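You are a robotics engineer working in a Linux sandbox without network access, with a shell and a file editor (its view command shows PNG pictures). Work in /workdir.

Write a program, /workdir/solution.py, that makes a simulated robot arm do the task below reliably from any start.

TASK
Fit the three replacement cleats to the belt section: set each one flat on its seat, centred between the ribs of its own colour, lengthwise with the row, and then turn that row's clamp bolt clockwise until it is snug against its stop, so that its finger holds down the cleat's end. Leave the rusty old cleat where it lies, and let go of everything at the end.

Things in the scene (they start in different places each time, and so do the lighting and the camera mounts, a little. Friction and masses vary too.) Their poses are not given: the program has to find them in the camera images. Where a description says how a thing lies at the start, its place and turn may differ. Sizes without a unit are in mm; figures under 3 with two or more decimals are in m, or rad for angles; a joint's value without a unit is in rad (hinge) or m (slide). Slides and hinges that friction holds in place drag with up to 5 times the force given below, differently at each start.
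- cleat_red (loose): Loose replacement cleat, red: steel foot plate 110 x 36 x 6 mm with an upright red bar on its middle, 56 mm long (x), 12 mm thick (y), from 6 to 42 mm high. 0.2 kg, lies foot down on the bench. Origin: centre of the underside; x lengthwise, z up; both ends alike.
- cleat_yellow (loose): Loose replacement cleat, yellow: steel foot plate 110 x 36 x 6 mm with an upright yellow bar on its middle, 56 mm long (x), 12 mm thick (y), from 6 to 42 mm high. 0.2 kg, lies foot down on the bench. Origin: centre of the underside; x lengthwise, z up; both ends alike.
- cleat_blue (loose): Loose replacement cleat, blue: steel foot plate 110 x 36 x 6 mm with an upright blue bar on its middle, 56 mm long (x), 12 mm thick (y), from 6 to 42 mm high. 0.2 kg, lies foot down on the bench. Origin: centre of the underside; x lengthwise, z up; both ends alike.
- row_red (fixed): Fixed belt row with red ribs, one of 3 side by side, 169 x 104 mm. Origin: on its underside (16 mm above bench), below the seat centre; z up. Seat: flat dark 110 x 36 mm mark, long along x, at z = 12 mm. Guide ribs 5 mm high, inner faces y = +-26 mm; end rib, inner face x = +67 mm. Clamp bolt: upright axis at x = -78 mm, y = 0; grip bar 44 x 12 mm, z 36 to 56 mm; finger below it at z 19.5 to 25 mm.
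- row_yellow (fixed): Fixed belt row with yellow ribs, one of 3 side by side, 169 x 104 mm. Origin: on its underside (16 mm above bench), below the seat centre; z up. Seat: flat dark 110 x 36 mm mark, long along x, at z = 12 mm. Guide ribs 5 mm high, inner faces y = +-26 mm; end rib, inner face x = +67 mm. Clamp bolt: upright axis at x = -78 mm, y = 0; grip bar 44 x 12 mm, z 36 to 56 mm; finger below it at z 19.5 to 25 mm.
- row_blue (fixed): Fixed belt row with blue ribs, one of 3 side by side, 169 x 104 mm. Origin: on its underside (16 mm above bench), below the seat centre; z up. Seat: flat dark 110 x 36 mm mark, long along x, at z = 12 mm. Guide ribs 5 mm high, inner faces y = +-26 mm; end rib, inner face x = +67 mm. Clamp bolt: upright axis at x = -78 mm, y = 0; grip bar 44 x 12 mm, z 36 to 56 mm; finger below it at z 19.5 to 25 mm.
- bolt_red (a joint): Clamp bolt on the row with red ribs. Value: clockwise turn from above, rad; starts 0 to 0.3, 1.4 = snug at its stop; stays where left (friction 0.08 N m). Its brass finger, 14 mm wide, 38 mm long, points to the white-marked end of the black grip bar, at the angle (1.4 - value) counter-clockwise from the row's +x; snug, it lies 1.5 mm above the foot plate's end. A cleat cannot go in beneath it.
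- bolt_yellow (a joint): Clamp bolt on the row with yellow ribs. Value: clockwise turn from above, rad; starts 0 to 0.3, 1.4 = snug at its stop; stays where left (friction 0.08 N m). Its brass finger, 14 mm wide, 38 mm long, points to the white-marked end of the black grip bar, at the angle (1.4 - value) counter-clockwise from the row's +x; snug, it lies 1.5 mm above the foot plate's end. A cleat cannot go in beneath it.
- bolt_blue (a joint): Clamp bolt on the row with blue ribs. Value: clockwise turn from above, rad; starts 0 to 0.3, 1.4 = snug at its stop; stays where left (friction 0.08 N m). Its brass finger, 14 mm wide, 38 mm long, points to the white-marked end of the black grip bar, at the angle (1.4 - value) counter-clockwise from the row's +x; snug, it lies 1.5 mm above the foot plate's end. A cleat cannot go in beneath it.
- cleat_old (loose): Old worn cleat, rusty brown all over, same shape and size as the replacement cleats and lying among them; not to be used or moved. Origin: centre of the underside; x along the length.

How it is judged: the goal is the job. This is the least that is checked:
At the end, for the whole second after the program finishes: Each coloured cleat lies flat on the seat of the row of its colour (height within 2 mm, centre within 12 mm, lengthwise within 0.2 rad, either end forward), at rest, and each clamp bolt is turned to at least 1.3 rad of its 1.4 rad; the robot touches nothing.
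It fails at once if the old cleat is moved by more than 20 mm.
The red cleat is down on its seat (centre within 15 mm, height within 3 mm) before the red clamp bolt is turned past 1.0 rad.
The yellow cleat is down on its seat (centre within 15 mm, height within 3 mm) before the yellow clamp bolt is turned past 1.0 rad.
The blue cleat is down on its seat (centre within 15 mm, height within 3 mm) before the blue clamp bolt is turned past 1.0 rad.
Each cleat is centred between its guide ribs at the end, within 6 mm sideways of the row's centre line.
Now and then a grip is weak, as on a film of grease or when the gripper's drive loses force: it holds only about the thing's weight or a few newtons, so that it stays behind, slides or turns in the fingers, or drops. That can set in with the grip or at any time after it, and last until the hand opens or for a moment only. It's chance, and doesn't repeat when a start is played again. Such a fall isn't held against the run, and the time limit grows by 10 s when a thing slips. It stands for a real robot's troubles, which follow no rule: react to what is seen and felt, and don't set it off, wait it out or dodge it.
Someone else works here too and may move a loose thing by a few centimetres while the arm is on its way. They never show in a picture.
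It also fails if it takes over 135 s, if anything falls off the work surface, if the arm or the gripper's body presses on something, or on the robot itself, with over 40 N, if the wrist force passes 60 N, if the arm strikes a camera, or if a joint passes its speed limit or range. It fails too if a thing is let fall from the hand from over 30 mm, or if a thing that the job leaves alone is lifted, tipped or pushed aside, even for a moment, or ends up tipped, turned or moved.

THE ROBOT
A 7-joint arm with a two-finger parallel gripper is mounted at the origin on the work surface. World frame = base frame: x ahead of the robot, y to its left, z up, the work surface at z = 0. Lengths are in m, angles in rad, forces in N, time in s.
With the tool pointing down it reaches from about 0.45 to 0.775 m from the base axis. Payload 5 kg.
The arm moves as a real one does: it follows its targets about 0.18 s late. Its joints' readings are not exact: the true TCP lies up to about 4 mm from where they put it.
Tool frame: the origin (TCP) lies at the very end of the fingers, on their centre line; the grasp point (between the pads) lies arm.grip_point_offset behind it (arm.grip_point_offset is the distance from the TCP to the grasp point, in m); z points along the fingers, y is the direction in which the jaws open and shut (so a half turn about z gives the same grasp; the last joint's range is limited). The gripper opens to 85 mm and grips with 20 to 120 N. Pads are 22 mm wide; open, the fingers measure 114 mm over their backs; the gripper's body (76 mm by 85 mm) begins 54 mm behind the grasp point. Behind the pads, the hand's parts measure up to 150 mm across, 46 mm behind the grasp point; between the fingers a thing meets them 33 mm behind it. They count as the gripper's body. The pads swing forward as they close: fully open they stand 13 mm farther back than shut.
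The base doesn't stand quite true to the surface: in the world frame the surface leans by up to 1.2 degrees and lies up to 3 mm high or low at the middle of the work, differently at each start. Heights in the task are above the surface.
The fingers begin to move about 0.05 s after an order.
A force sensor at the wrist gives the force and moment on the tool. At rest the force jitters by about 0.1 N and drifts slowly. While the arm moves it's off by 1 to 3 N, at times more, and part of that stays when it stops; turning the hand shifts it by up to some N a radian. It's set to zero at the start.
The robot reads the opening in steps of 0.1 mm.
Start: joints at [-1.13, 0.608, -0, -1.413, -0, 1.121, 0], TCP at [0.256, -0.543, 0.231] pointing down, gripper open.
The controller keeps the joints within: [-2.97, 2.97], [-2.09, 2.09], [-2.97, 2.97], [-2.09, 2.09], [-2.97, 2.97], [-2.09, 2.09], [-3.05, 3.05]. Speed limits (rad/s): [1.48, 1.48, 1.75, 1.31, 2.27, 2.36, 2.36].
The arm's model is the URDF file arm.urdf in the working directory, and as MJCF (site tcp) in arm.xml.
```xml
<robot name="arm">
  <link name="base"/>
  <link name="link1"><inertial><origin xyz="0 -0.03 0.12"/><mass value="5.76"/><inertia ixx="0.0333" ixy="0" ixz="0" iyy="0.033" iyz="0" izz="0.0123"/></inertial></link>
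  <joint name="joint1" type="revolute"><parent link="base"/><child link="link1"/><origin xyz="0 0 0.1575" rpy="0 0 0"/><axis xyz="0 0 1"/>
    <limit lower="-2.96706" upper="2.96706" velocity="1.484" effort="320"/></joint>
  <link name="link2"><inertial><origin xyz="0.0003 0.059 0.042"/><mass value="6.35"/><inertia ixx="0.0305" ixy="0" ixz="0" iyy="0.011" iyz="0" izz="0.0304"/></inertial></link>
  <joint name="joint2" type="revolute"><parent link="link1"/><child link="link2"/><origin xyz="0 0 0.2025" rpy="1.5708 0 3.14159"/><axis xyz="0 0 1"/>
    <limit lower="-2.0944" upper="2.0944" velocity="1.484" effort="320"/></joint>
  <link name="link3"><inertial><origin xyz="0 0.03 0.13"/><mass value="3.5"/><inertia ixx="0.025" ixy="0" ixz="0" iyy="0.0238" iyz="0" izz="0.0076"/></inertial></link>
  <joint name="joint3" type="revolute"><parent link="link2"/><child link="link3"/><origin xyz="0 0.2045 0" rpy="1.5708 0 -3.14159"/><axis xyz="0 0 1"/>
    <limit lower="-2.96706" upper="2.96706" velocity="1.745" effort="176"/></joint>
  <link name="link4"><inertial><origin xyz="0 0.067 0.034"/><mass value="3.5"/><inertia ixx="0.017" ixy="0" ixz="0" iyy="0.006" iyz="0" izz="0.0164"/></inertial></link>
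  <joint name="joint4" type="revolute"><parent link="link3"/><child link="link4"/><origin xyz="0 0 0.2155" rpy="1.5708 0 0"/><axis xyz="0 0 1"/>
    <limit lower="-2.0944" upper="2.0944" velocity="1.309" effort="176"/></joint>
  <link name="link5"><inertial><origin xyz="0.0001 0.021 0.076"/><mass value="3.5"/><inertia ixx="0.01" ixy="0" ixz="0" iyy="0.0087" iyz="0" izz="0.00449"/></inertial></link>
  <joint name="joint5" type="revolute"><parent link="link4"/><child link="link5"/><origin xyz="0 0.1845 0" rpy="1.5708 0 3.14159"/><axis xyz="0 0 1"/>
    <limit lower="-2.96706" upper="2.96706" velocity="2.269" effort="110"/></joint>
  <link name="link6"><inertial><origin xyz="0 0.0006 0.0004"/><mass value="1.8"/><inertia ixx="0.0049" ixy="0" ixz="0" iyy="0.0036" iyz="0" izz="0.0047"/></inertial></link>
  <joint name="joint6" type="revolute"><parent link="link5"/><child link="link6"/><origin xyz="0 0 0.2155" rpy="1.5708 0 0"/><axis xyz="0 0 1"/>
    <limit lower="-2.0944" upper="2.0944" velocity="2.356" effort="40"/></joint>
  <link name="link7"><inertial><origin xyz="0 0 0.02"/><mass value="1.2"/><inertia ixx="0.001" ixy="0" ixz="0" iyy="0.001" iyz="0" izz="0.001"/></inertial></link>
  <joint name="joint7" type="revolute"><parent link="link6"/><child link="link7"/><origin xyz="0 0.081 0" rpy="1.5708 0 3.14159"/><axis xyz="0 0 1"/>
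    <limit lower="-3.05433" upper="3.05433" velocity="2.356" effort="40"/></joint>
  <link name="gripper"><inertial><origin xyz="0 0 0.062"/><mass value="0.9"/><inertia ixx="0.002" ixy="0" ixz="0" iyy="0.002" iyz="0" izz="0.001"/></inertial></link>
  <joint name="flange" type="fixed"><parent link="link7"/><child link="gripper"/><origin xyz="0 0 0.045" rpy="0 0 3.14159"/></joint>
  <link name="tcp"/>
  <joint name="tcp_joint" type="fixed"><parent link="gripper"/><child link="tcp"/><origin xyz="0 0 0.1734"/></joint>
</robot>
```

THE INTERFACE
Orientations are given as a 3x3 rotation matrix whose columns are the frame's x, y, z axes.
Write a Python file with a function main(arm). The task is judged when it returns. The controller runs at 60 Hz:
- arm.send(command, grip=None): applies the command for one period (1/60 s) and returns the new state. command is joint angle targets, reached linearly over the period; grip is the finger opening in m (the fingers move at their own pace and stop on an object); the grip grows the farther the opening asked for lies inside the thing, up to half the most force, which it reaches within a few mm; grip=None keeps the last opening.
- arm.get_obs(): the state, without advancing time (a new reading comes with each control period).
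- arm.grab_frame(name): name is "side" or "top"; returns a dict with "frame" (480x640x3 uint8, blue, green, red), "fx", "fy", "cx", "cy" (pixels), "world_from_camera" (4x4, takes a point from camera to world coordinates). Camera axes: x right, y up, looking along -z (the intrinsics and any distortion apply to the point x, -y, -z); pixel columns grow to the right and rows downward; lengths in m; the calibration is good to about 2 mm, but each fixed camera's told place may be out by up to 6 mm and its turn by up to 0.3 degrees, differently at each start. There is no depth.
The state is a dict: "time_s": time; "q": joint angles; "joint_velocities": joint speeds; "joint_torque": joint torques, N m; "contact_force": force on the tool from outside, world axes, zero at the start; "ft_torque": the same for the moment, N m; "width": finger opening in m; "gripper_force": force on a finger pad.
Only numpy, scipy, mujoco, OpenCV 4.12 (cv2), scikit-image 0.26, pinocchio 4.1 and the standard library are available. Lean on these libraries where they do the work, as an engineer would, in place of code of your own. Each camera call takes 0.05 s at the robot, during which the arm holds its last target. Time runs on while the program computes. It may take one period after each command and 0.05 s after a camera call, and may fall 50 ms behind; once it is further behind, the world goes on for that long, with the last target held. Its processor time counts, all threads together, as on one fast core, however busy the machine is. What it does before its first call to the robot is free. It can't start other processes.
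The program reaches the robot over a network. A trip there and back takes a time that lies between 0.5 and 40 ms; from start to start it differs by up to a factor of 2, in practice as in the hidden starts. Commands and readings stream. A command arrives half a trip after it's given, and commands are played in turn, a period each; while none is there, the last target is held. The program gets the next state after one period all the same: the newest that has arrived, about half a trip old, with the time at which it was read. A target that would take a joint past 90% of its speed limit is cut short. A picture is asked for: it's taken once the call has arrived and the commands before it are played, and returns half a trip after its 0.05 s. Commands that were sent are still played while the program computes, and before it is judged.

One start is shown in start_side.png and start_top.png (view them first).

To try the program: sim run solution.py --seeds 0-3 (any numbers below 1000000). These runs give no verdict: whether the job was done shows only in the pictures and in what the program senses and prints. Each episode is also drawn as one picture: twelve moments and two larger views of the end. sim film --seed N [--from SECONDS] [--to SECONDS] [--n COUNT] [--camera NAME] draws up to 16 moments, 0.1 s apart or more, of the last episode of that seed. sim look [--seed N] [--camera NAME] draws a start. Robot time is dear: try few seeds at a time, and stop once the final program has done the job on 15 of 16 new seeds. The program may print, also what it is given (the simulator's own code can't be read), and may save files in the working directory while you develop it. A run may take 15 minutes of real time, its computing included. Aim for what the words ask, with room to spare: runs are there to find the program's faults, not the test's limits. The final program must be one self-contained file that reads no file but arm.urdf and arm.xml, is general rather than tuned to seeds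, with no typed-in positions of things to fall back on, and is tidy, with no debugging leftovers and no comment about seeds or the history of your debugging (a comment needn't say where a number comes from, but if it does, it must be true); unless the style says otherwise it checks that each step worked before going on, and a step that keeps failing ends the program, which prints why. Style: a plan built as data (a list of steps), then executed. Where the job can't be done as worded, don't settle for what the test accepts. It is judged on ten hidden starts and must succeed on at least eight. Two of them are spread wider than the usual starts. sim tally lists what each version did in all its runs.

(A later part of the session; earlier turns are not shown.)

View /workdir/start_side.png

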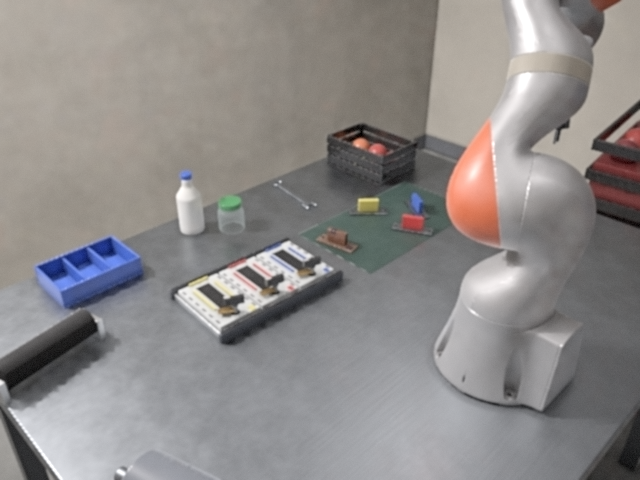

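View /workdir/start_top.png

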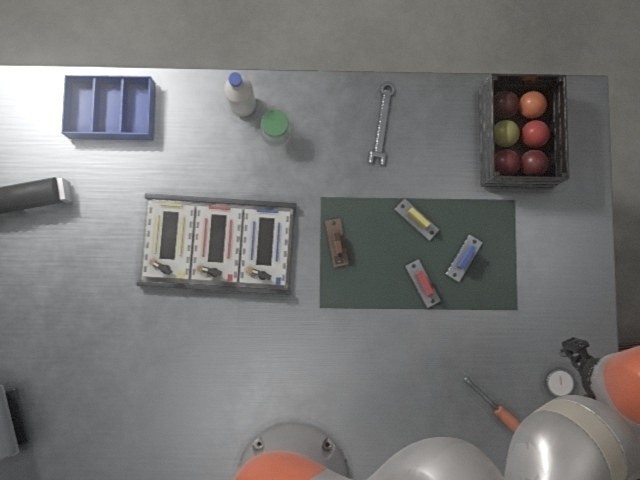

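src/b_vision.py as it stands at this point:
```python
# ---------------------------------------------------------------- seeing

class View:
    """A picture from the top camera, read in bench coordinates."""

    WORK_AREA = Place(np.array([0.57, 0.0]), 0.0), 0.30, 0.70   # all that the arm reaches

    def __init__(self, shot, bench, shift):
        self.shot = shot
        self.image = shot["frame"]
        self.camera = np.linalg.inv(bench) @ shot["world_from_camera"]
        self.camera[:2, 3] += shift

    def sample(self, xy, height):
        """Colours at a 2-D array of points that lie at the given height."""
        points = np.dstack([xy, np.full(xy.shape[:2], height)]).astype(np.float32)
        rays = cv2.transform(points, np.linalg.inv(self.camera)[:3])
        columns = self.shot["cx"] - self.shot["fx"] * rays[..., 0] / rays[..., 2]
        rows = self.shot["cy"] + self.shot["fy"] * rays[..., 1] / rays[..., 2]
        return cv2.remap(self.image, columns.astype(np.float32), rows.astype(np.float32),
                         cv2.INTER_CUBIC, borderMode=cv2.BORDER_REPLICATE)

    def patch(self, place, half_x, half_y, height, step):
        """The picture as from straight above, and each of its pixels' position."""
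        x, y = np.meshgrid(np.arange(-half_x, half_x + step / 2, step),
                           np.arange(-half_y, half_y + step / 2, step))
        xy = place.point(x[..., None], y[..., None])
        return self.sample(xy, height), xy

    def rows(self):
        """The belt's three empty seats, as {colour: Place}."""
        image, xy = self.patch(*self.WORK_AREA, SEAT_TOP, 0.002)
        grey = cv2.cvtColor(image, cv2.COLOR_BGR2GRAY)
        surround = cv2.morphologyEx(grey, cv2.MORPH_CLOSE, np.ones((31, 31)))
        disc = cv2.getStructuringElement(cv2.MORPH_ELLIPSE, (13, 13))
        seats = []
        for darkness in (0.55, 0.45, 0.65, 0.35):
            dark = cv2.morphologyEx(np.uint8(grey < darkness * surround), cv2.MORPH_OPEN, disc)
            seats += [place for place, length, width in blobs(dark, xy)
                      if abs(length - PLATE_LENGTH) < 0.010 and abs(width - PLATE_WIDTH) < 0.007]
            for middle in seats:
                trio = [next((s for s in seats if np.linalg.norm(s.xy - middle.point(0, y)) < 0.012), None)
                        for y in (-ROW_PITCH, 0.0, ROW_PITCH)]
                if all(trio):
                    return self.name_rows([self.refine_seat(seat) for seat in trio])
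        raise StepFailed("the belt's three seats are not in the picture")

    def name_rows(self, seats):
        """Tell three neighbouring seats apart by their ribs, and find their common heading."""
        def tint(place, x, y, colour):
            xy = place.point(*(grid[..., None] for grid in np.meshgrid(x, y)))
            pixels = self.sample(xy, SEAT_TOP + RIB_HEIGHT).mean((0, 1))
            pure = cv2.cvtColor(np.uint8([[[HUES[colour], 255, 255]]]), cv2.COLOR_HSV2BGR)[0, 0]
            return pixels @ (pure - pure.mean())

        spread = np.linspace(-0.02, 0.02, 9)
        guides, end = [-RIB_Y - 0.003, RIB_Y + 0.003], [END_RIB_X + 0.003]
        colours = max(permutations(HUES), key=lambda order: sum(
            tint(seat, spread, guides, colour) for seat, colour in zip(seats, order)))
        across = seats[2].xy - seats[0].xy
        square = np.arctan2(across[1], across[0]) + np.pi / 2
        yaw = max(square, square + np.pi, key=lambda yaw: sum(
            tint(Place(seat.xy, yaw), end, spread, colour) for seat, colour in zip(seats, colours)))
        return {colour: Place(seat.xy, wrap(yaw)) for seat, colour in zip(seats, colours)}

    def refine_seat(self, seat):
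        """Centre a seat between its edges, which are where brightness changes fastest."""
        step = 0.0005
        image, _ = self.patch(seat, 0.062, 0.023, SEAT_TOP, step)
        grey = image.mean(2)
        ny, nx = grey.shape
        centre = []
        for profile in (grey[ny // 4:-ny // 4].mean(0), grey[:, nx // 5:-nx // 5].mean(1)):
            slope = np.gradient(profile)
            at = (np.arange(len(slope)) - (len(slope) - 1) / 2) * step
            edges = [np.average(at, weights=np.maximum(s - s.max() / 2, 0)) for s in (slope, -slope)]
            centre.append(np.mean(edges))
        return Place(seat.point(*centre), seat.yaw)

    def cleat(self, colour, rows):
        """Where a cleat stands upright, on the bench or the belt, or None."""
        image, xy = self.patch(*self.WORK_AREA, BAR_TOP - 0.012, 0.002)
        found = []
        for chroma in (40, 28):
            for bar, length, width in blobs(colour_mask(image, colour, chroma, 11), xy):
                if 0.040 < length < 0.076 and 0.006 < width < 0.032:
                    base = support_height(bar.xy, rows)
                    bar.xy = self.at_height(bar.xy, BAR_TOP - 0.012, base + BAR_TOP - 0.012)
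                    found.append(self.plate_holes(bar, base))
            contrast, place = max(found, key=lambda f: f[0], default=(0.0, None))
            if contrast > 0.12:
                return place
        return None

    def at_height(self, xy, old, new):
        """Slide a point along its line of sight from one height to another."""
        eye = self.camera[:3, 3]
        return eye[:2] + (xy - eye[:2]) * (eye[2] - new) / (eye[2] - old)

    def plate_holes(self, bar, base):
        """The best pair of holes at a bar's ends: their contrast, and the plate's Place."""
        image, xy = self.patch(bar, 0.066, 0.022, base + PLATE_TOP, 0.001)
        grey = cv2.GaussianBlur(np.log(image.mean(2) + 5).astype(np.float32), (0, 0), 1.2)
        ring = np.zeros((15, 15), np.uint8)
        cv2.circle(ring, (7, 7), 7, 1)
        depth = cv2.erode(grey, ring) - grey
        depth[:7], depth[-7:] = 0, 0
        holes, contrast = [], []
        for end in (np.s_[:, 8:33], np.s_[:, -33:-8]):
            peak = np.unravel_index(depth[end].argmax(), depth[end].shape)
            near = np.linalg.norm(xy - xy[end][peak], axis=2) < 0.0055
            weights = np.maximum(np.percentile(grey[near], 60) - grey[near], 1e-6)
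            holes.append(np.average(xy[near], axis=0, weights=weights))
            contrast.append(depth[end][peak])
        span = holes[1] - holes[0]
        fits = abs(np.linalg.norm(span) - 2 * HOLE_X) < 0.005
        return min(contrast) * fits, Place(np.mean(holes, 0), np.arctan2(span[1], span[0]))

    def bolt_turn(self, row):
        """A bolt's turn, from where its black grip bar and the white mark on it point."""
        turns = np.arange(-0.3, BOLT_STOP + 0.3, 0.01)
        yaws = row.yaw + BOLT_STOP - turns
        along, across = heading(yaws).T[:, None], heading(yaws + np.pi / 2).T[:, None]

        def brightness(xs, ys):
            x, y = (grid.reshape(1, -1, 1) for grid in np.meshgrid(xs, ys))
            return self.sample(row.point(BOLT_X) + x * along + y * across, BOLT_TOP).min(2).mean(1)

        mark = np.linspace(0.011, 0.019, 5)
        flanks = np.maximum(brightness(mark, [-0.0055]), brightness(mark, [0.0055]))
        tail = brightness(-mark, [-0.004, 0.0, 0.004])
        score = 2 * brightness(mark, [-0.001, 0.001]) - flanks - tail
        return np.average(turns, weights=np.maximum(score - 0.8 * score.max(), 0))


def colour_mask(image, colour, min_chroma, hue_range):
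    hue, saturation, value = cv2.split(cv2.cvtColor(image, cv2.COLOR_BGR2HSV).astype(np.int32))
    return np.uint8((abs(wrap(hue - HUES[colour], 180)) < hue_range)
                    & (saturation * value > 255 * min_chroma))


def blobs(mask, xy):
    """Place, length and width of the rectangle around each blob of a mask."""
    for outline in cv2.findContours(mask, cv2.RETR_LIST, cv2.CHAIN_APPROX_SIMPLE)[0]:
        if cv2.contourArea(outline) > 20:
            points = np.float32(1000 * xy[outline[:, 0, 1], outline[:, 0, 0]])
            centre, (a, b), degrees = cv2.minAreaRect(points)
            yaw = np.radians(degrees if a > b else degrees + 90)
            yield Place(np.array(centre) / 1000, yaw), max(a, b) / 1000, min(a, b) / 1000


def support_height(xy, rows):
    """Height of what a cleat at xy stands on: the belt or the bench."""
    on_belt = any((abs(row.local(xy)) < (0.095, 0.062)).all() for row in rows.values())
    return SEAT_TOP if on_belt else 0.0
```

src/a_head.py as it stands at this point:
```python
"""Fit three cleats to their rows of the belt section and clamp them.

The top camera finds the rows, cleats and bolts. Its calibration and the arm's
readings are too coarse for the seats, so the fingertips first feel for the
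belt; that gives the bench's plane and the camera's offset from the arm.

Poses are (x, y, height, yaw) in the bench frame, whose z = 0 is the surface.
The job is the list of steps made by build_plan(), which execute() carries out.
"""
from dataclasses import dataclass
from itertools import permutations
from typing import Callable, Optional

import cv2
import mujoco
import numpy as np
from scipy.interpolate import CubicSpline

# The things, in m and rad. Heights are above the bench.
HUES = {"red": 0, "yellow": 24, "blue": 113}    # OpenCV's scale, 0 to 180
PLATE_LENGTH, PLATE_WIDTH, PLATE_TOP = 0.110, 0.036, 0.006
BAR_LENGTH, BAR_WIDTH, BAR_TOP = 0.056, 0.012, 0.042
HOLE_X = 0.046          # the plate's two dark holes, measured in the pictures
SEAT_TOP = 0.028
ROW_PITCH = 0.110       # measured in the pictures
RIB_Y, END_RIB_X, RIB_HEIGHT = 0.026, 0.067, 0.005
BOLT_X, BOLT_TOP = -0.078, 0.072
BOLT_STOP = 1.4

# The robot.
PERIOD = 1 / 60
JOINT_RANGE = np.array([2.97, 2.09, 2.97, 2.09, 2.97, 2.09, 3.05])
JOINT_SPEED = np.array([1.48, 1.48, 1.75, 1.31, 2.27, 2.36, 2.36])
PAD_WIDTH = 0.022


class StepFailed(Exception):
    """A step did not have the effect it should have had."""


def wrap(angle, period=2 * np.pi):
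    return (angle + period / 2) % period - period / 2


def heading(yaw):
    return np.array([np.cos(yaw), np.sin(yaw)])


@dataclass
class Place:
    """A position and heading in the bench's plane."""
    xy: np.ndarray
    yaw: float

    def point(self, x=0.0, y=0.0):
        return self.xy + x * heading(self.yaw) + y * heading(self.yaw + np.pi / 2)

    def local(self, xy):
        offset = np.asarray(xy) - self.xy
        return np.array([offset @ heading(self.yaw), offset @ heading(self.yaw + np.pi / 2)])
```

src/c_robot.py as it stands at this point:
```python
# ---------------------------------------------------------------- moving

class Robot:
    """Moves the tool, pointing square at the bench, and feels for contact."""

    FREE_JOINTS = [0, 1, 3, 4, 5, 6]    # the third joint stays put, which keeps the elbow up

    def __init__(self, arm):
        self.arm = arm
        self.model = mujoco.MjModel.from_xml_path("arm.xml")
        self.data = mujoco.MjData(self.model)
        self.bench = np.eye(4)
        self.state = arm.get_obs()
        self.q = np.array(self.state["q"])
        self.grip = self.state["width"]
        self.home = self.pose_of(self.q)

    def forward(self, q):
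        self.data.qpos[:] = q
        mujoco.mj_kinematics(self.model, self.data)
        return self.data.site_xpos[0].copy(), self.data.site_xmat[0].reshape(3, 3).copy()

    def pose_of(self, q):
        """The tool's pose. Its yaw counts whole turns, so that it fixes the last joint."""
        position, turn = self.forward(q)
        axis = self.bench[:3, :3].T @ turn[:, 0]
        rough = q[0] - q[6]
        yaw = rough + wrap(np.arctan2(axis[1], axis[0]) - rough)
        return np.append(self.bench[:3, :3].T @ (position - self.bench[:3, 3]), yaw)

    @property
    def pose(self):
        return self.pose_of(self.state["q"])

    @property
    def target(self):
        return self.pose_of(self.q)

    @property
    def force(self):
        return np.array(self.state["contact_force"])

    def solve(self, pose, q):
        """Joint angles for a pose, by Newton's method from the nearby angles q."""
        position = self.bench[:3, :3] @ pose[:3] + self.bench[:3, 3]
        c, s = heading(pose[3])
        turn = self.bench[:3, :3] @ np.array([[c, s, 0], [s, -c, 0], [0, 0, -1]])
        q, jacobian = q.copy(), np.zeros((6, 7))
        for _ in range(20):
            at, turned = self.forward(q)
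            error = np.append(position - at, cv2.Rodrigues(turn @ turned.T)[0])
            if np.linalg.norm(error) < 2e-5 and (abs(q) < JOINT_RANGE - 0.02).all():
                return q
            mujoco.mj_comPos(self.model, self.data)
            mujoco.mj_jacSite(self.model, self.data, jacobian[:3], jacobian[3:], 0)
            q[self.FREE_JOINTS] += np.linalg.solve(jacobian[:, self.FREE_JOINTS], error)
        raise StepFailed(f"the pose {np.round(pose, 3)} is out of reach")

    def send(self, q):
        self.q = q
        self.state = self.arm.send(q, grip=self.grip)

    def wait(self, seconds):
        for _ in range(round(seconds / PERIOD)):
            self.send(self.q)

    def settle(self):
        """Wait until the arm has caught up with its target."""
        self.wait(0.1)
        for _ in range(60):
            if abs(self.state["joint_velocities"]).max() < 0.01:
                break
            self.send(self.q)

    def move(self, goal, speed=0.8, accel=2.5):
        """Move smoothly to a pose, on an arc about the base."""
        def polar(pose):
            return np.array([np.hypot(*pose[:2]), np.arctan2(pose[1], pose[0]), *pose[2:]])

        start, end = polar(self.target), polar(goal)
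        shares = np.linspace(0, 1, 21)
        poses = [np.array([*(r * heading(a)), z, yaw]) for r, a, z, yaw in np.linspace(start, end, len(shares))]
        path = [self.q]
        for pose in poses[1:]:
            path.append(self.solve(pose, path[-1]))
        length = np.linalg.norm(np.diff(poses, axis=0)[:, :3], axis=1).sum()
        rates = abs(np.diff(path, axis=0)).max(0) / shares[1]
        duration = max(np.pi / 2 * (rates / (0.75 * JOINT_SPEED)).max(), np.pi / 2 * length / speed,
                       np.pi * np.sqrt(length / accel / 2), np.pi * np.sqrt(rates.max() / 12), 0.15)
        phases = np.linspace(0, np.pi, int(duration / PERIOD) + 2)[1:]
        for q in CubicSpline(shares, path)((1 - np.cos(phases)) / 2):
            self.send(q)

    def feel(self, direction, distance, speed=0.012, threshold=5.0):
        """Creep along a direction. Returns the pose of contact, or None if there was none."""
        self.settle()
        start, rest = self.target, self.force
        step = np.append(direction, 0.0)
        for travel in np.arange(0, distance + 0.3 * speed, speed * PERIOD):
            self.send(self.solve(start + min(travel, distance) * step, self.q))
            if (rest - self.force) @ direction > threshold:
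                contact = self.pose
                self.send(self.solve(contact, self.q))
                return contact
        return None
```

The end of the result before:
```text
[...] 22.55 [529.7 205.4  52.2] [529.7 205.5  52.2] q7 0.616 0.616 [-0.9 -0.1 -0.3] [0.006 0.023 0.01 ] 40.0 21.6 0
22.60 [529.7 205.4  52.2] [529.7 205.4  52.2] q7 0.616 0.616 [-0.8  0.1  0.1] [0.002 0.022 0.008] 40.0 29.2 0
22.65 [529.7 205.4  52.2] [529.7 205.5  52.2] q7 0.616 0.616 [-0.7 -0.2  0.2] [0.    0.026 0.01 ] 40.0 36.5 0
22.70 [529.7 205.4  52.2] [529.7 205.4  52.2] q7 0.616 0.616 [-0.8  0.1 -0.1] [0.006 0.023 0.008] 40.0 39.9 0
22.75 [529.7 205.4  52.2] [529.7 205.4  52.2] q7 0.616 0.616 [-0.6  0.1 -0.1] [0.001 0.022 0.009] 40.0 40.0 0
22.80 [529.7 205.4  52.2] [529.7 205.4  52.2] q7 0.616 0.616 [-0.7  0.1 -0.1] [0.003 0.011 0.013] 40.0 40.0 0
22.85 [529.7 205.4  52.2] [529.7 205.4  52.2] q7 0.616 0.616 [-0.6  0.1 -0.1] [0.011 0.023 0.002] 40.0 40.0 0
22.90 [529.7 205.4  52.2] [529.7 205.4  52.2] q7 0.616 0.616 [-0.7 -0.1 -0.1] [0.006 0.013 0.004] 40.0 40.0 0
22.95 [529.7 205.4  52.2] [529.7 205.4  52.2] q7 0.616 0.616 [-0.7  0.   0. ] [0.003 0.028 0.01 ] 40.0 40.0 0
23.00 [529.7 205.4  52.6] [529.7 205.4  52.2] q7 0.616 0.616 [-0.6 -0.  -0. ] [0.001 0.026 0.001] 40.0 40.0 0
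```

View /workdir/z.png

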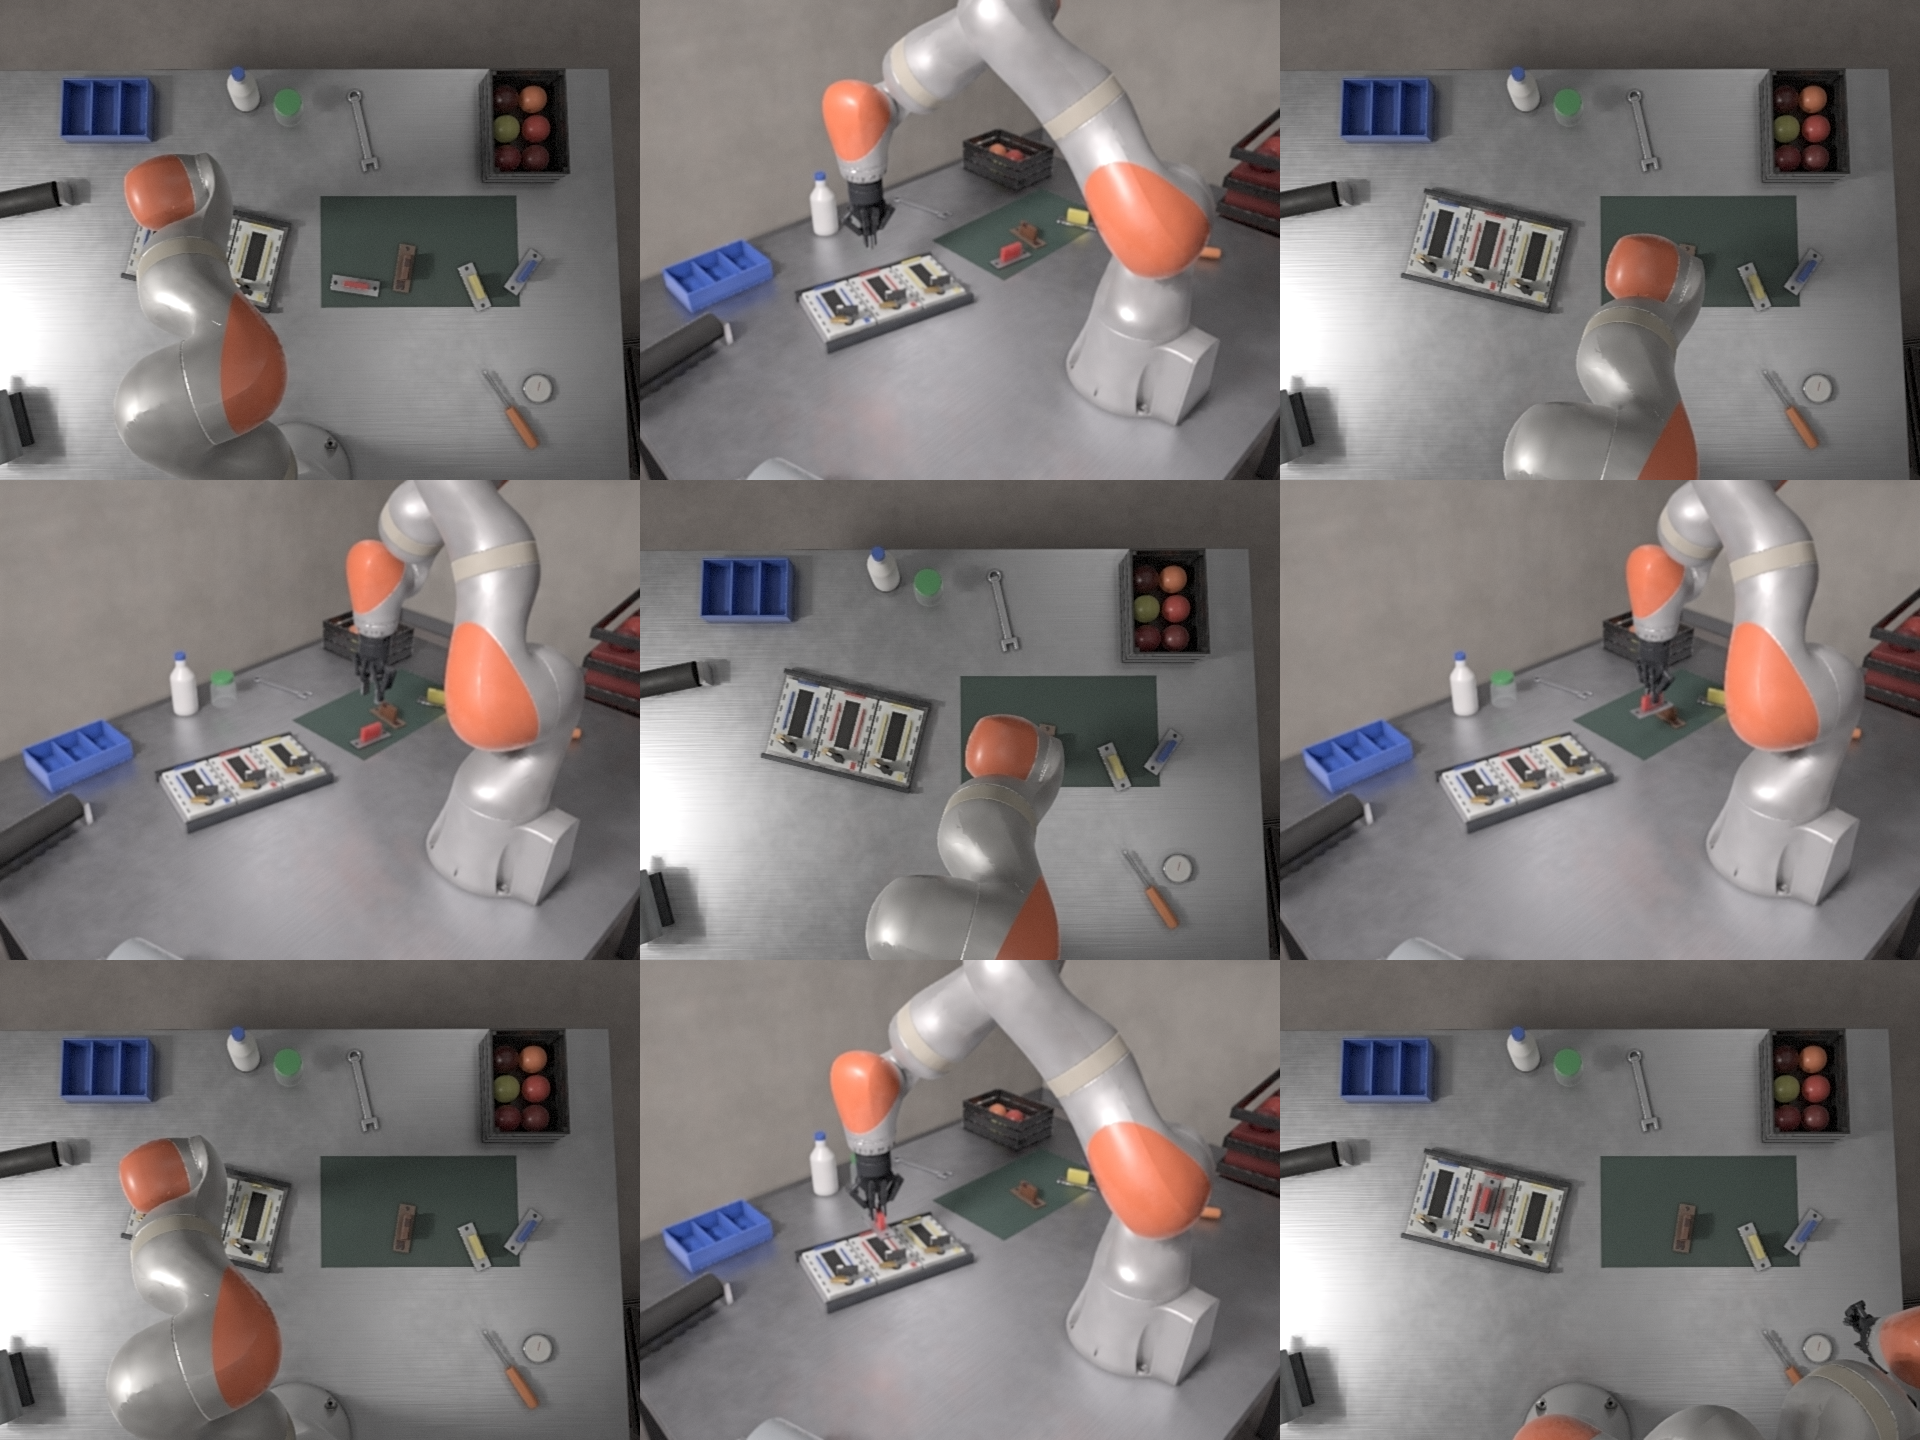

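```bash
cd /workdir; python3 - <<'E'
s=open('src/b_vision.py').read()
a=s.index('    def plate_holes');b=s.index('    def bolt_turn')
s=s[:a]+'''    def holes(self, place, base):
        """The darkest round spot near each end of a plate, as (contrast, xy), rear end first."""
        image, xy = self.patch(place, 0.066, 0.022, base + PLATE_TOP, 0.001)
        grey = cv2.GaussianBlur(np.log(image.mean(2) + 5).astype(np.float32), (0, 0), 1.2)
        ring = cv2.circle(np.zeros((15, 15), np.uint8), (7, 7), 7, 1)
        depth = cv2.erode(grey, ring) - grey
        for end in (np.s_[7:-7, 8:33], np.s_[7:-7, -33:-8]):
            peak = np.unravel_index(depth[end].argmax(), depth[end].shape)
            near = np.linalg.norm(xy - xy[end][peak], axis=2) < 0.0055
            weights = np.maximum(np.percentile(grey[near], 60) - grey[near], 1e-6)
            yield depth[end][peak], np.average(xy[near], axis=0, weights=weights)

'''+s[b:]
a=s.index('    def cleat(');b=s.index('    def at_height')
s=s[:a]+'''    def cleat(self, colour, rows):
        """Where a cleat stands: a bar of its colour between two holes. None if it isn't seen."""
        level = BAR_TOP - 0.012
        image, xy = self.patch(*self.WORK_AREA, level, 0.002)
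        best, found = HOLE_CONTRAST, None
        for chroma in (40, 28):
            for bar, length, width in blobs(colour_mask(image, colour, chroma), xy):
                if 0.040 < length < 0.076 and 0.006 < width < 0.032:
                    base = support_height(bar.xy, rows)
                    bar.xy = self.at_height(bar.xy, level, base + level)
                    contrasts, holes = zip(*self.holes(bar, base))
                    span = holes[1] - holes[0]
                    if min(contrasts) > best and -0.008 < np.linalg.norm(span) - 2 * HOLE_X < 0.004:
                        best, found = min(contrasts), Place(np.mean(holes, 0), np.arctan2(span[1], span[0]))
            if found:
                break
        return found

'''+s[b:]
s=s.replace("def colour_mask(image, colour, min_chroma, hue_range):","def colour_mask(image, colour, min_chroma):").replace("< hue_range)\n                    & (","< 11) & (")
open('src/b_vision.py','w').write(s)
s=open('src/a_head.py').read()
s=s.replace("SEAT_TOP = 0.028\n","HOLE_CONTRAST = 0.12    # least log ratio of the plate's brightness to a hole's\nSEAT_TOP = 0.028\n")
s=s.replace("PAD_WIDTH = 0.022\n",'''PAD_WIDTH = 0.022
SENSOR_HEIGHT = 0.22    # of the point the wrist's moments refer to, above the fingertips
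DOWN = np.array([0.0, 0.0, -1.0])

# The way of working.
TRAVEL_HEIGHT = 0.105   # fingertips; a held cleat then clears the bolts
GRASP_HEIGHT = 0.017    # fingertips above a cleat's underside
OPENING = 0.040         # around a bar, narrow enough to spare the neighbours
LIGHT_GRIP = 0.010      # lets a cleat yield in the fingers as it meets its seat
TRIES = 4
''')
s=s.replace("from typing import Callable, Optional","from typing import Callable")
s=s.replace("from scipy.interpolate import CubicSpline","from scipy.interpolate import CubicSpline\nfrom scipy.spatial.transform import Rotation")
open('src/a_head.py','w').write(s)
s=open('src/c_robot.py').read()
a=s.index('    def feel(')
s=s[:a]+'''    def move_to_height(self, height, speed=0.8):
        goal = self.target
        goal[2] = height
        self.move(goal, speed)

    def travel(self, place, speed=0.8):
        """Rise clear of everything on the bench, then move to above a place."""
        if self.target[2] < TRAVEL_HEIGHT - 0.001:
            self.move_to_height(TRAVEL_HEIGHT)
        self.move(np.array([*place.xy, TRAVEL_HEIGHT, tool_yaw(place)]), speed)

    def feel(self, direction, distance, speed, threshold=4.0):
        """Creep along a direction. Returns the pose of contact, or None if there was none.

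        The arm is stiff and late, so a touch peaks at about 4 N per mm/s of downward speed.
        """
        self.settle()
        start, rest = self.target, self.force
        step = np.append(direction, 0.0)
        for travel in np.arange(0, distance + 0.3 * speed, speed * PERIOD):
            self.send(self.solve(start + min(travel, distance) * step, self.q))
            if (rest - self.force) @ direction > threshold:
                contact = self.pose
                self.send(self.solve(contact - 0.0003 * step, self.q))
                return contact
        return None

    def set_grip(self, opening):
        """Order an opening and wait until the fingers have stopped."""
        self.grip = opening
        self.wait(0.15)
        for _ in range(20):
            before = self.state["width"]
            self.wait(0.05)
            if abs(self.state["width"] - before) < 0.0003:
                break

    def holds_bar(self):
        return abs(self.state["width"] - BAR_WIDTH) < 0.004

    def moment(self):
        """The moment at the wrist, averaged at rest."""
        self.settle()
        readings = []
        for _ in range(12):
            self.send(self.q)
            readings.append(self.state["ft_torque"])
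        return np.mean(readings, axis=0)


def azimuth(xy):
    return np.arctan2(xy[1], xy[0])


def tool_yaw(place):
    """Of the two tool headings along a place, the one that turns the last joint least."""
    return azimuth(place.xy) + wrap(place.yaw - azimuth(place.xy), np.pi)


'''
s=s.replace("np.arctan2(pose[1], pose[0])","azimuth(pose)").replace("< 0.01:\n                break","< 0.015:\n                break")
open('src/c_robot.py','w').write(s)
E
cat > src/d_job.py <<'E'
# ---------------------------------------------------------------- the steps

class Job:
    """What is known of the scene, and the steps, each of which checks its own outcome."""

    def __init__(self, arm):
        self.arm = arm
        self.robot = Robot(arm)
        self.shift = np.zeros(2)    # takes the camera's positions to the arm's
        self.first_shot = None
        self.rows = {}
        self.cleat = None           # where the cleat being fitted was last seen
        self.turn = 0.0             # of the bolt being tightened, as last seen

    def look(self):
        self.robot.settle()
        return View(self.arm.grab_frame("top"), self.robot.bench, self.shift)

    def go_home(self):
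        """Back to the start pose, where the arm hides nothing from the camera."""
        self.robot.move_to_height(max(TRAVEL_HEIGHT, self.robot.target[2]))
        self.robot.move(self.robot.home)

    def update_rows(self):
        self.rows = View(self.first_shot, self.robot.bench, self.shift).rows()

    def find_belt(self):
        self.first_shot = self.arm.grab_frame("top")
        self.update_rows()

    def touch_seat(self, row, x, height, doubt):
        """Touch a seat, expected within doubt of a height, with the shut fingers."""
        robot = self.robot
        robot.grip = 0.0
        robot.travel(Place(row.point(x), row.yaw))
        robot.move_to_height(height + doubt)
        contact = robot.feel(DOWN, 2 * doubt, speed=0.006)
        if contact is None:
            raise StepFailed("felt no seat")
        return contact[:3]

    def feel_plane(self):
        """Touch the three seats, and lay the bench frame parallel to them."""
        robot = self.robot
        first, middle, last = sorted(self.rows.values(), key=lambda row: row.xy[1])
        a = self.touch_seat(first, -0.025, SEAT_TOP, 0.014)
        b = self.touch_seat(last, -0.025, a[2], 0.007)
        c = self.touch_seat(middle, 0.035, (a[2] + b[2]) / 2, 0.003)
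        normal = np.cross(b - a, c - a)
        normal /= np.linalg.norm(normal) * np.sign(normal[2])
        if normal[2] < np.cos(np.radians(2.0)):
            raise StepFailed("the touched points lean more than the bench can")
        frame = np.eye(4)
        frame[:3, :3] = Rotation.align_vectors([normal], [-DOWN])[0].as_matrix()
        frame[:3, 3] = (normal @ c - SEAT_TOP) * normal
        robot.bench = robot.bench @ frame
        robot.move_to_height(SEAT_TOP + 0.002)
        self.update_rows()

    def feel_ribs(self):
        """Touch the middle row's three ribs, and move the camera's picture onto them."""
        robot = self.robot
        row = sorted(self.rows.values(), key=lambda row: row.xy[1])[1]

        def touch(x, y, angle):
            robot.move(np.array([*row.point(x, y), SEAT_TOP + 0.002, tool_yaw(row)]))
            contact = robot.feel(np.append(heading(row.yaw + angle), 0.0), 0.040, speed=0.015)
            if contact is None:
                raise StepFailed("felt no rib")
            return row.local(contact[:2])

        if np.linalg.norm(robot.target[:2] - row.xy) > 0.05 or robot.target[2] > SEAT_TOP + RIB_HEIGHT:
            self.touch_seat(row, 0.025, SEAT_TOP, 0.003)
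        left = touch(0.025, 0.0, np.pi / 2)[1]
        right = touch(0.025, left - 0.032, -np.pi / 2)[1]
        if not 0.008 < 2 * RIB_Y - (left - right) < 0.018:
            raise StepFailed("the ribs felt are not the fingers' thickness less than 52 mm apart")
        centre = (left + right) / 2
        end = touch(0.035, centre, 0.0)[0] + PAD_WIDTH / 2 - END_RIB_X
        if abs(end) > 0.020:
            raise StepFailed("the end rib is not where the picture has it")
        robot.move(np.array([*row.point(0.035, centre), SEAT_TOP + 0.010, tool_yaw(row)]))
        self.shift += row.point(end, centre) - row.xy
        self.update_rows()
        robot.move_to_height(TRAVEL_HEIGHT)
        print("DBG shift", self.shift * 1e3, "span", left - right, "n", robot.bench[:3, 2], robot.bench[:3, 3])

    def find_cleat(self, colour):
        """Look from where the arm is and, if that shows no cleat, from the start pose."""
        self.cleat = self.look().cleat(colour, self.rows)
        if self.cleat is None:
            self.go_home()
            self.cleat = self.look().cleat(colour, self.rows)
        if self.cleat is None:
            raise StepFailed("the cleat is not to be seen standing on its foot")

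    def straddle(self, top, bottom, height):
        """Lower the open fingers to a height, slowly where they might land on a bar's top."""
        robot = self.robot
        robot.move_to_height(top + 0.002)
        if robot.feel(DOWN, top - bottom + 0.009, speed=0.008) is not None:
            raise StepFailed("a finger landed on something")
        robot.move_to_height(height, speed=0.1)

    def pick(self, colour):
        """Grasp the bar, lift it, and check by its moment that it is held at its middle."""
        robot, cleat = self.robot, self.cleat
        corners = [support_height(cleat.point(x * PLATE_LENGTH / 2, y * PLATE_WIDTH / 2), self.rows)
                   for x in (-1, 1) for y in (-1, 1)]
        base = np.mean(corners)
        highest = max(corners) + BAR_TOP + (0.012 if base else 0.0)
        robot.grip = OPENING
        robot.travel(cleat)
        self.straddle(highest, base + BAR_TOP, base + GRASP_HEIGHT)
        empty = robot.moment()
        robot.set_grip(0.0)
        if not robot.holds_bar():
            robot.set_grip(OPENING)
            raise StepFailed("the fingers did not close on the bar")
        robot.move_to_height(base + GRASP_HEIGHT + 0.020)
        lever = np.cross(robot.moment() - empty, DOWN) / -CLEAT_WEIGHT + SENSOR_HEIGHT * robot.bench[:3, 2]
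        off_centre = lever[:2] @ heading(cleat.yaw)
        print("DBG off", round(off_centre * 1e3, 1), "lat", round(1e3 * lever[:2] @ heading(cleat.yaw + np.pi / 2), 1), cleat.xy, robot.state["width"])
        if abs(off_centre) > 0.010:
            self.put_down(base + GRASP_HEIGHT)
            raise StepFailed("the cleat was not held at its middle")
        robot.move_to_height(TRAVEL_HEIGHT)
        robot.settle()
        self.expect_cleat_in_hand()

    def expect_cleat_in_hand(self):
        if not self.robot.holds_bar():
            raise StepFailed("the cleat slipped from the fingers")

    def carry(self, colour):
        self.robot.travel(self.rows[colour], speed=0.45)
        self.robot.settle()
        self.expect_cleat_in_hand()

    def put_down(self, height):
        """Lower the held cleat until it rests, and let go. It may have slid down in the fingers."""
        robot = self.robot
        robot.grip = LIGHT_GRIP
        robot.move_to_height(min(robot.target[2], height + BAR_TOP - GRASP_HEIGHT), speed=0.12)
        print("DBG light", robot.state["gripper_force"], robot.state["width"])
        contact = robot.feel(DOWN, robot.target[2] - height + 0.012, speed=0.010, threshold=6.0)
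        print("DBG contact", None if contact is None else round((contact[2] - height) * 1e3, 1))
        robot.wait(0.2)
        robot.set_grip(OPENING)
        return contact is not None

    def set_on_seat(self, colour):
        if not self.put_down(SEAT_TOP + GRASP_HEIGHT):
            raise StepFailed("the cleat was not felt to meet its seat")

    def check_seated(self, colour):
        """Swing the arm out of the camera's way, and compare the cleat with its seat."""
        row = self.rows[colour]
        aside = azimuth(row.xy) - 0.6
        self.robot.travel(Place(0.55 * heading(aside), aside))
        self.find_cleat(colour)
        along, across = row.local(self.cleat.xy)
        skew = wrap(self.cleat.yaw - row.yaw, np.pi)
        report = f"{along * 1000:+.1f} mm along, {across * 1000:+.1f} mm across, {skew:+.3f} rad"
        if abs(along) > 0.007 or abs(across) > 0.003 or abs(skew) > 0.06:
            raise StepFailed(f"the cleat lies off its seat: {report}")
        self.turn = self.look().bolt_turn(row)
        print(f"{colour} cleat seated: {report}")

    def tighten(self, colour):
        """Grip the bolt and turn it clockwise until its stop is felt."""
        robot, row = self.robot, self.rows[colour]
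        snug_yaw = tool_yaw(Place(row.point(BOLT_X), row.yaw))
        robot.grip = OPENING
        robot.move(np.array([*row.point(BOLT_X), TRAVEL_HEIGHT, snug_yaw + BOLT_STOP - self.turn]))
        self.straddle(BOLT_TOP, BOLT_TOP, BOLT_TOP - 0.016)
        rest_moment, rest_force = robot.moment()[2], robot.force
        robot.set_grip(0.0)
        print("DBG bolt", self.turn, robot.force - rest_force, robot.state["width"])
        try:
            if not robot.holds_bar():
                raise StepFailed("the fingers did not close on the bolt's bar")
            short = self.twist(snug_yaw, rest_moment, rest_force) - snug_yaw
            print("DBG short", short, robot.force - rest_force, (robot.target[:2] - row.point(BOLT_X)) * 1e3)
        finally:
            robot.send(robot.solve(np.append(robot.target[:3], robot.pose[3]), robot.q))
            robot.set_grip(OPENING)
        if short > 0.06:
            raise StepFailed(f"the bolt jammed {short:.2f} rad before its stop")

    def twist(self, snug_yaw, rest_moment, rest_force):
        """Turn the hand, yielding to side forces, until the bolt resists. Returns that yaw."""
        robot = self.robot
        pose, rate = robot.target, 0.0
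        while pose[3] > snug_yaw - 0.15:
            rate = min(rate + 3.0 * PERIOD, np.clip(3.0 * (pose[3] - snug_yaw - 0.03), 0.12, 1.0))
            pose[3] -= rate * PERIOD
            push = (robot.force - rest_force)[:2]
            pose[:2] += 8e-5 * PERIOD * push
            robot.send(robot.solve(pose, robot.q))
            if np.linalg.norm(push) > 35:
                raise StepFailed("the hand is not over the bolt's axis")
            if robot.state["ft_torque"][2] - rest_moment > SNUG_MOMENT:
                return robot.pose[3]
        raise StepFailed("the bolt's stop was not felt")

    def check_clamped(self, *colours):
        """From the start pose, see that bolts are at their stops and cleats still in place."""
        self.go_home()
        view = self.look()
        for colour in colours:
            row = self.rows[colour]
            turn = view.bolt_turn(row)
            _, (contrast, free_hole) = view.holes(row, SEAT_TOP)
            along, across = row.local(free_hole) - (HOLE_X, 0.0)
            print("DBG clamped", colour, round(turn, 2), round(contrast, 2), round(along * 1e3, 1), round(across * 1e3, 1))
            if turn < BOLT_STOP - 0.1:
                raise StepFailed(f"the {colour} bolt shows only {turn:.2f} rad")
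            if contrast < HOLE_CONTRAST or abs(along) > 0.009 or abs(across) > 0.005:
                raise StepFailed(f"the {colour} cleat has left its place")


# ---------------------------------------------------------------- the plan

@dataclass
class Step:
    name: str
    action: Callable
    args: tuple = ()
    retry_from: str = ""    # the step to go back to after a failure; by default this one


def survey_plan(job):
    return [Step("find the belt", job.find_belt),
            Step("feel the seats' plane", job.feel_plane),
            Step("feel the ribs", job.feel_ribs)]


def fitting_plan(job):
    """The far row comes first, so that no cleat is carried over a finished row."""
    plan = []
    for colour in sorted(job.rows, key=lambda colour: -job.rows[colour].xy[1]):
        find, check = f"find the {colour} cleat", f"check the {colour} seat"
        plan += [Step(find, job.find_cleat, (colour,)),
                 Step(f"pick the {colour} cleat", job.pick, (colour,), find),
                 Step(f"carry the {colour} cleat", job.carry, (colour,), find),
                 Step(f"set the {colour} cleat down", job.set_on_seat, (colour,), find),
                 Step(check, job.check_seated, (colour,), find),
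                 Step(f"tighten the {colour} bolt", job.tighten, (colour,), check),
                 Step(f"check the {colour} clamp", job.check_clamped, (colour,), check)]
    return plan + [Step("check all rows", job.check_clamped, tuple(job.rows))]


def execute(plan, job):
    """Carry out a plan. Returns False once one of its steps has failed TRIES times."""
    names = [step.name for step in plan]
    failures = dict.fromkeys(names, 0)
    index = 0
    while index < len(plan):
        step = plan[index]
        try:
            step.action(*step.args)
            print("DBG %.1f" % job.robot.state["time_s"], step.name)
            index += 1
        except StepFailed as reason:
            print(f"{job.robot.state['time_s']:.1f} s, '{step.name}' failed: {reason}")
            failures[step.name] += 1
            if failures[step.name] == TRIES:
                print(f"Giving up: '{step.name}' failed {TRIES} times.")
                return False
            job.robot.move_to_height(max(TRAVEL_HEIGHT, job.robot.target[2]))
            index = names.index(step.retry_from or step.name)
    return True


def main(arm):
    job = Job(arm)
    if execute(survey_plan(job), job) and execute(fitting_plan(job), job):
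        print("All three cleats are seated and clamped.")
E
sed -i 's/^BOLT_STOP = 1.4/BOLT_STOP = 1.4\nSNUG_MOMENT = 0.7       # N m; the bolt'"'"'s friction is at most 0.4/; s/^HOLE_X/CLEAT_WEIGHT = 2.0      # N\nHOLE_X/' src/a_head.py
cat > mk.sh <<'E'
cat src/a_head.py src/b_vision.py src/c_robot.py src/d_job.py > full.py
cat full.py src/log.py > dev.py
grep -v '"DBG' full.py > solution.py
E
sh mk.sh; sim run dev.py --seeds 0-1
```

```text
seed 0: ran (101.72 s, 0.1 s of it while the program computed)
  peaks (forces smoothed over 0.04 s; joint_speed as a share of its limit): {'wrist_N': 44.75, 'joint_speed': 0.73}
  printed:
    DBG 0.0 find the belt
    DBG 10.7 feel the seats' plane
    DBG shift [-4.93595928  0.5942069 ] span 0.03937664675365804 n [ 0.0012909  -0.01129266  0.9999354 ] [ 4.11732870e-06 -3.60178580e-05  3.18928603e-03]
    DBG 16.6 feel the ribs
    DBG 17.0 find the blue cleat
    DBG off -4.7 lat 0.5 [ 0.458528   -0.52280535] 0.010824
    DBG 23.6 pick the blue cleat
    DBG 27.0 carry the blue cleat
    DBG light 59.76604521274567 0.010824
    DBG contact -0.0
    DBG 31.1 set the blue cleat down
    blue cleat seated: +5.9 mm along, -0.1 mm across, -0.003 rad
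    DBG 33.0 check the blue seat
    DBG bolt 0.25161137119207594 [-8.04670117  2.63037487 10.20519004] 0.010455
    DBG short -0.016951973785046315 [-0.04419942 -3.52868798  8.83485074] [-0.4260697  -0.55310508]
    DBG 40.1 tighten the blue bolt
    DBG clamped blue 1.37 0.74 5.8 -0.2
    DBG 43.2 check the blue clamp
    DBG 43.4 find the red cleat
    DBG off -7.4 lat 1.5 [ 0.43017863 -0.13276011] 0.010947
    DBG 49.6 pick the red cleat
    DBG 51.3 carry the red cleat
    DBG light 58.41749846935272 0.010947
    DBG contact 0.2
    DBG 55.4 set the red cleat down
    red cleat seated: +1.5 mm along, -0.0 mm across, -0.004 rad
    DBG 57.2 check the red seat
    DBG bolt 0.08793464310395928 [-3.51638182  0.08134192  9.45809631] 0.010455
    DBG short -0.01731683562039893 [ 0.20619093 -2.10158829  7.68189562] [ 0.00730651 -0.62611823]
    DBG 64.5 tighten the red bolt
    DBG clamped red 1.39 0.74 1.5 -0.1
    DBG 67.5 check the red clamp
    DBG 67.7 find the yellow cleat
    DBG off 1.6 lat 28.4 [ 0.4246217  -0.40840099] 0.011808
    73.6 s, 'pick the yellow cleat' failed: the cleat slipped from the fingers
    DBG 75.6 find the yellow cleat
    DBG off 4.9 lat -1.5 [ 0.42346911 -0.40574354] 0.011439000000000001
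    DBG 81.6 pick the yellow cleat
    DBG 83.8 carry the yellow cleat
    DBG light 64.22140717506409 0.010824
    DBG contact 0.2
    DBG 88.0 set the yellow cleat down
    yellow cleat seated: +2.9 mm along, -0.1 mm across, +0.000 rad
    DBG 89.8 check the yellow seat
    DBG bolt 0.14983488739506254 [ 3.62597788 -6.24419798  8.26122863] 0.010455
    DBG short -0.02269492184536126 [ 1.36103666 -1.96442021 10.05775793] [ 0.59763857 -0.94746537]
    DBG 97.0 tighten the yellow bolt
    DBG clamped yellow 1.39 0.76 2.8 -0.1
    DBG 99.7 check the yellow clamp
    DBG clamped blue 1.37 0.73 5.9 -0.2
    DBG clamped red 1.39 0.74 1.5 -0.2
    DBG clamped yellow 1.39 0.76 2.8 -0.0
    DBG 100.2 check all rows
    All three cleats are seated and clamped.
    logs/219538343.pkl
seed 1: ran (94.51 s, 0.1 s of it while the program computed)
  peaks (forces smoothed over 0.04 s; joint_speed as a share of its limit): {'wrist_N': 20.16, 'joint_speed': 0.74}
  printed:
    DBG 0.0 find the belt
    DBG 12.3 feel the seats' plane
    DBG shift [ 4.71188162 -7.46131339] span 0.03947964675726888 n [0.01685349 0.00102268 0.99985745] [1.35465064e-04 8.22007420e-06 8.03666088e-03]
    DBG 18.4 feel the ribs
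    DBG 18.8 find the yellow cleat
    DBG off 3.1 lat -1.9 [ 0.42586838 -0.23818572] 0.010947
    DBG 25.6 pick the yellow cleat
    DBG 28.4 carry the yellow cleat
    DBG light 58.39385747909546 0.010947
    DBG contact 5.2
    DBG 31.9 set the yellow cleat down
    yellow cleat seated: +0.3 mm along, +0.7 mm across, +0.000 rad
    DBG 34.2 check the yellow seat
    DBG bolt 0.022550999381825962 [-6.66830317 -1.87324678  9.80630345] 0.010455
    DBG short -0.022433937760657885 [ 1.39459149 -2.45916008  5.54566488] [-0.20788045 -0.49801283]
    DBG 41.4 tighten the yellow bolt
    DBG clamped yellow 1.43 0.58 0.2 0.7
    DBG 44.5 check the yellow clamp
    DBG 44.7 find the blue cleat
    DBG off -9.7 lat -1.5 [ 0.55974619 -0.39685105] 0.010824
    DBG 50.4 pick the blue cleat
    DBG 53.2 carry the blue cleat
    DBG light 59.47374701499939 0.010824
    DBG contact 0.0
    DBG 57.3 set the blue cleat down
    blue cleat seated: +3.6 mm along, +0.3 mm across, -0.002 rad
    DBG 59.2 check the blue seat
    DBG bolt 0.20612162706403586 [-0.80416225 -0.92183631  5.7399425 ] 0.010455
    DBG short -0.03645411773024798 [ 1.05331643 -2.20756381  4.98572204] [ 0.27303969 -0.43317181]
    DBG 66.3 tighten the blue bolt
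    DBG clamped blue 1.41 0.68 3.4 0.3
    DBG 69.2 check the blue clamp
    DBG 69.4 find the red cleat
    DBG off -6.5 lat 0.0 [ 0.59827668 -0.33244343] 0.010824
    DBG 75.2 pick the red cleat
    DBG 77.4 carry the red cleat
    DBG light 64.65928673744202 0.010578
    DBG contact 5.3
    DBG 80.9 set the red cleat down
    red cleat seated: +1.7 mm along, +0.5 mm across, -0.001 rad
    DBG 82.7 check the red seat
    DBG bolt 0.3179121971639375 [ 4.03875252 -2.15395325  2.97695882] 0.010455
    DBG short -0.03581801985595154 [ 1.53772193 -1.34719643  5.75346935] [ 0.68641714 -0.49844396]
    DBG 89.8 tighten the red bolt
    DBG clamped red 1.41 0.63 1.4 0.5
    DBG 92.5 check the red clamp
    DBG clamped red 1.41 0.61 1.5 0.5
    DBG clamped blue 1.41 0.66 3.4 0.4
    DBG clamped yellow 1.43 0.6 0.3 0.7
    DBG 93.0 check all rows
    All three cleats are seated and clamped.
    logs/219528003.pkl
seed 0 drawn, picture: /workdir/pics/film_15_0.png
seed 1 drawn, picture: /workdir/pics/film_15_1.png
2 run
```

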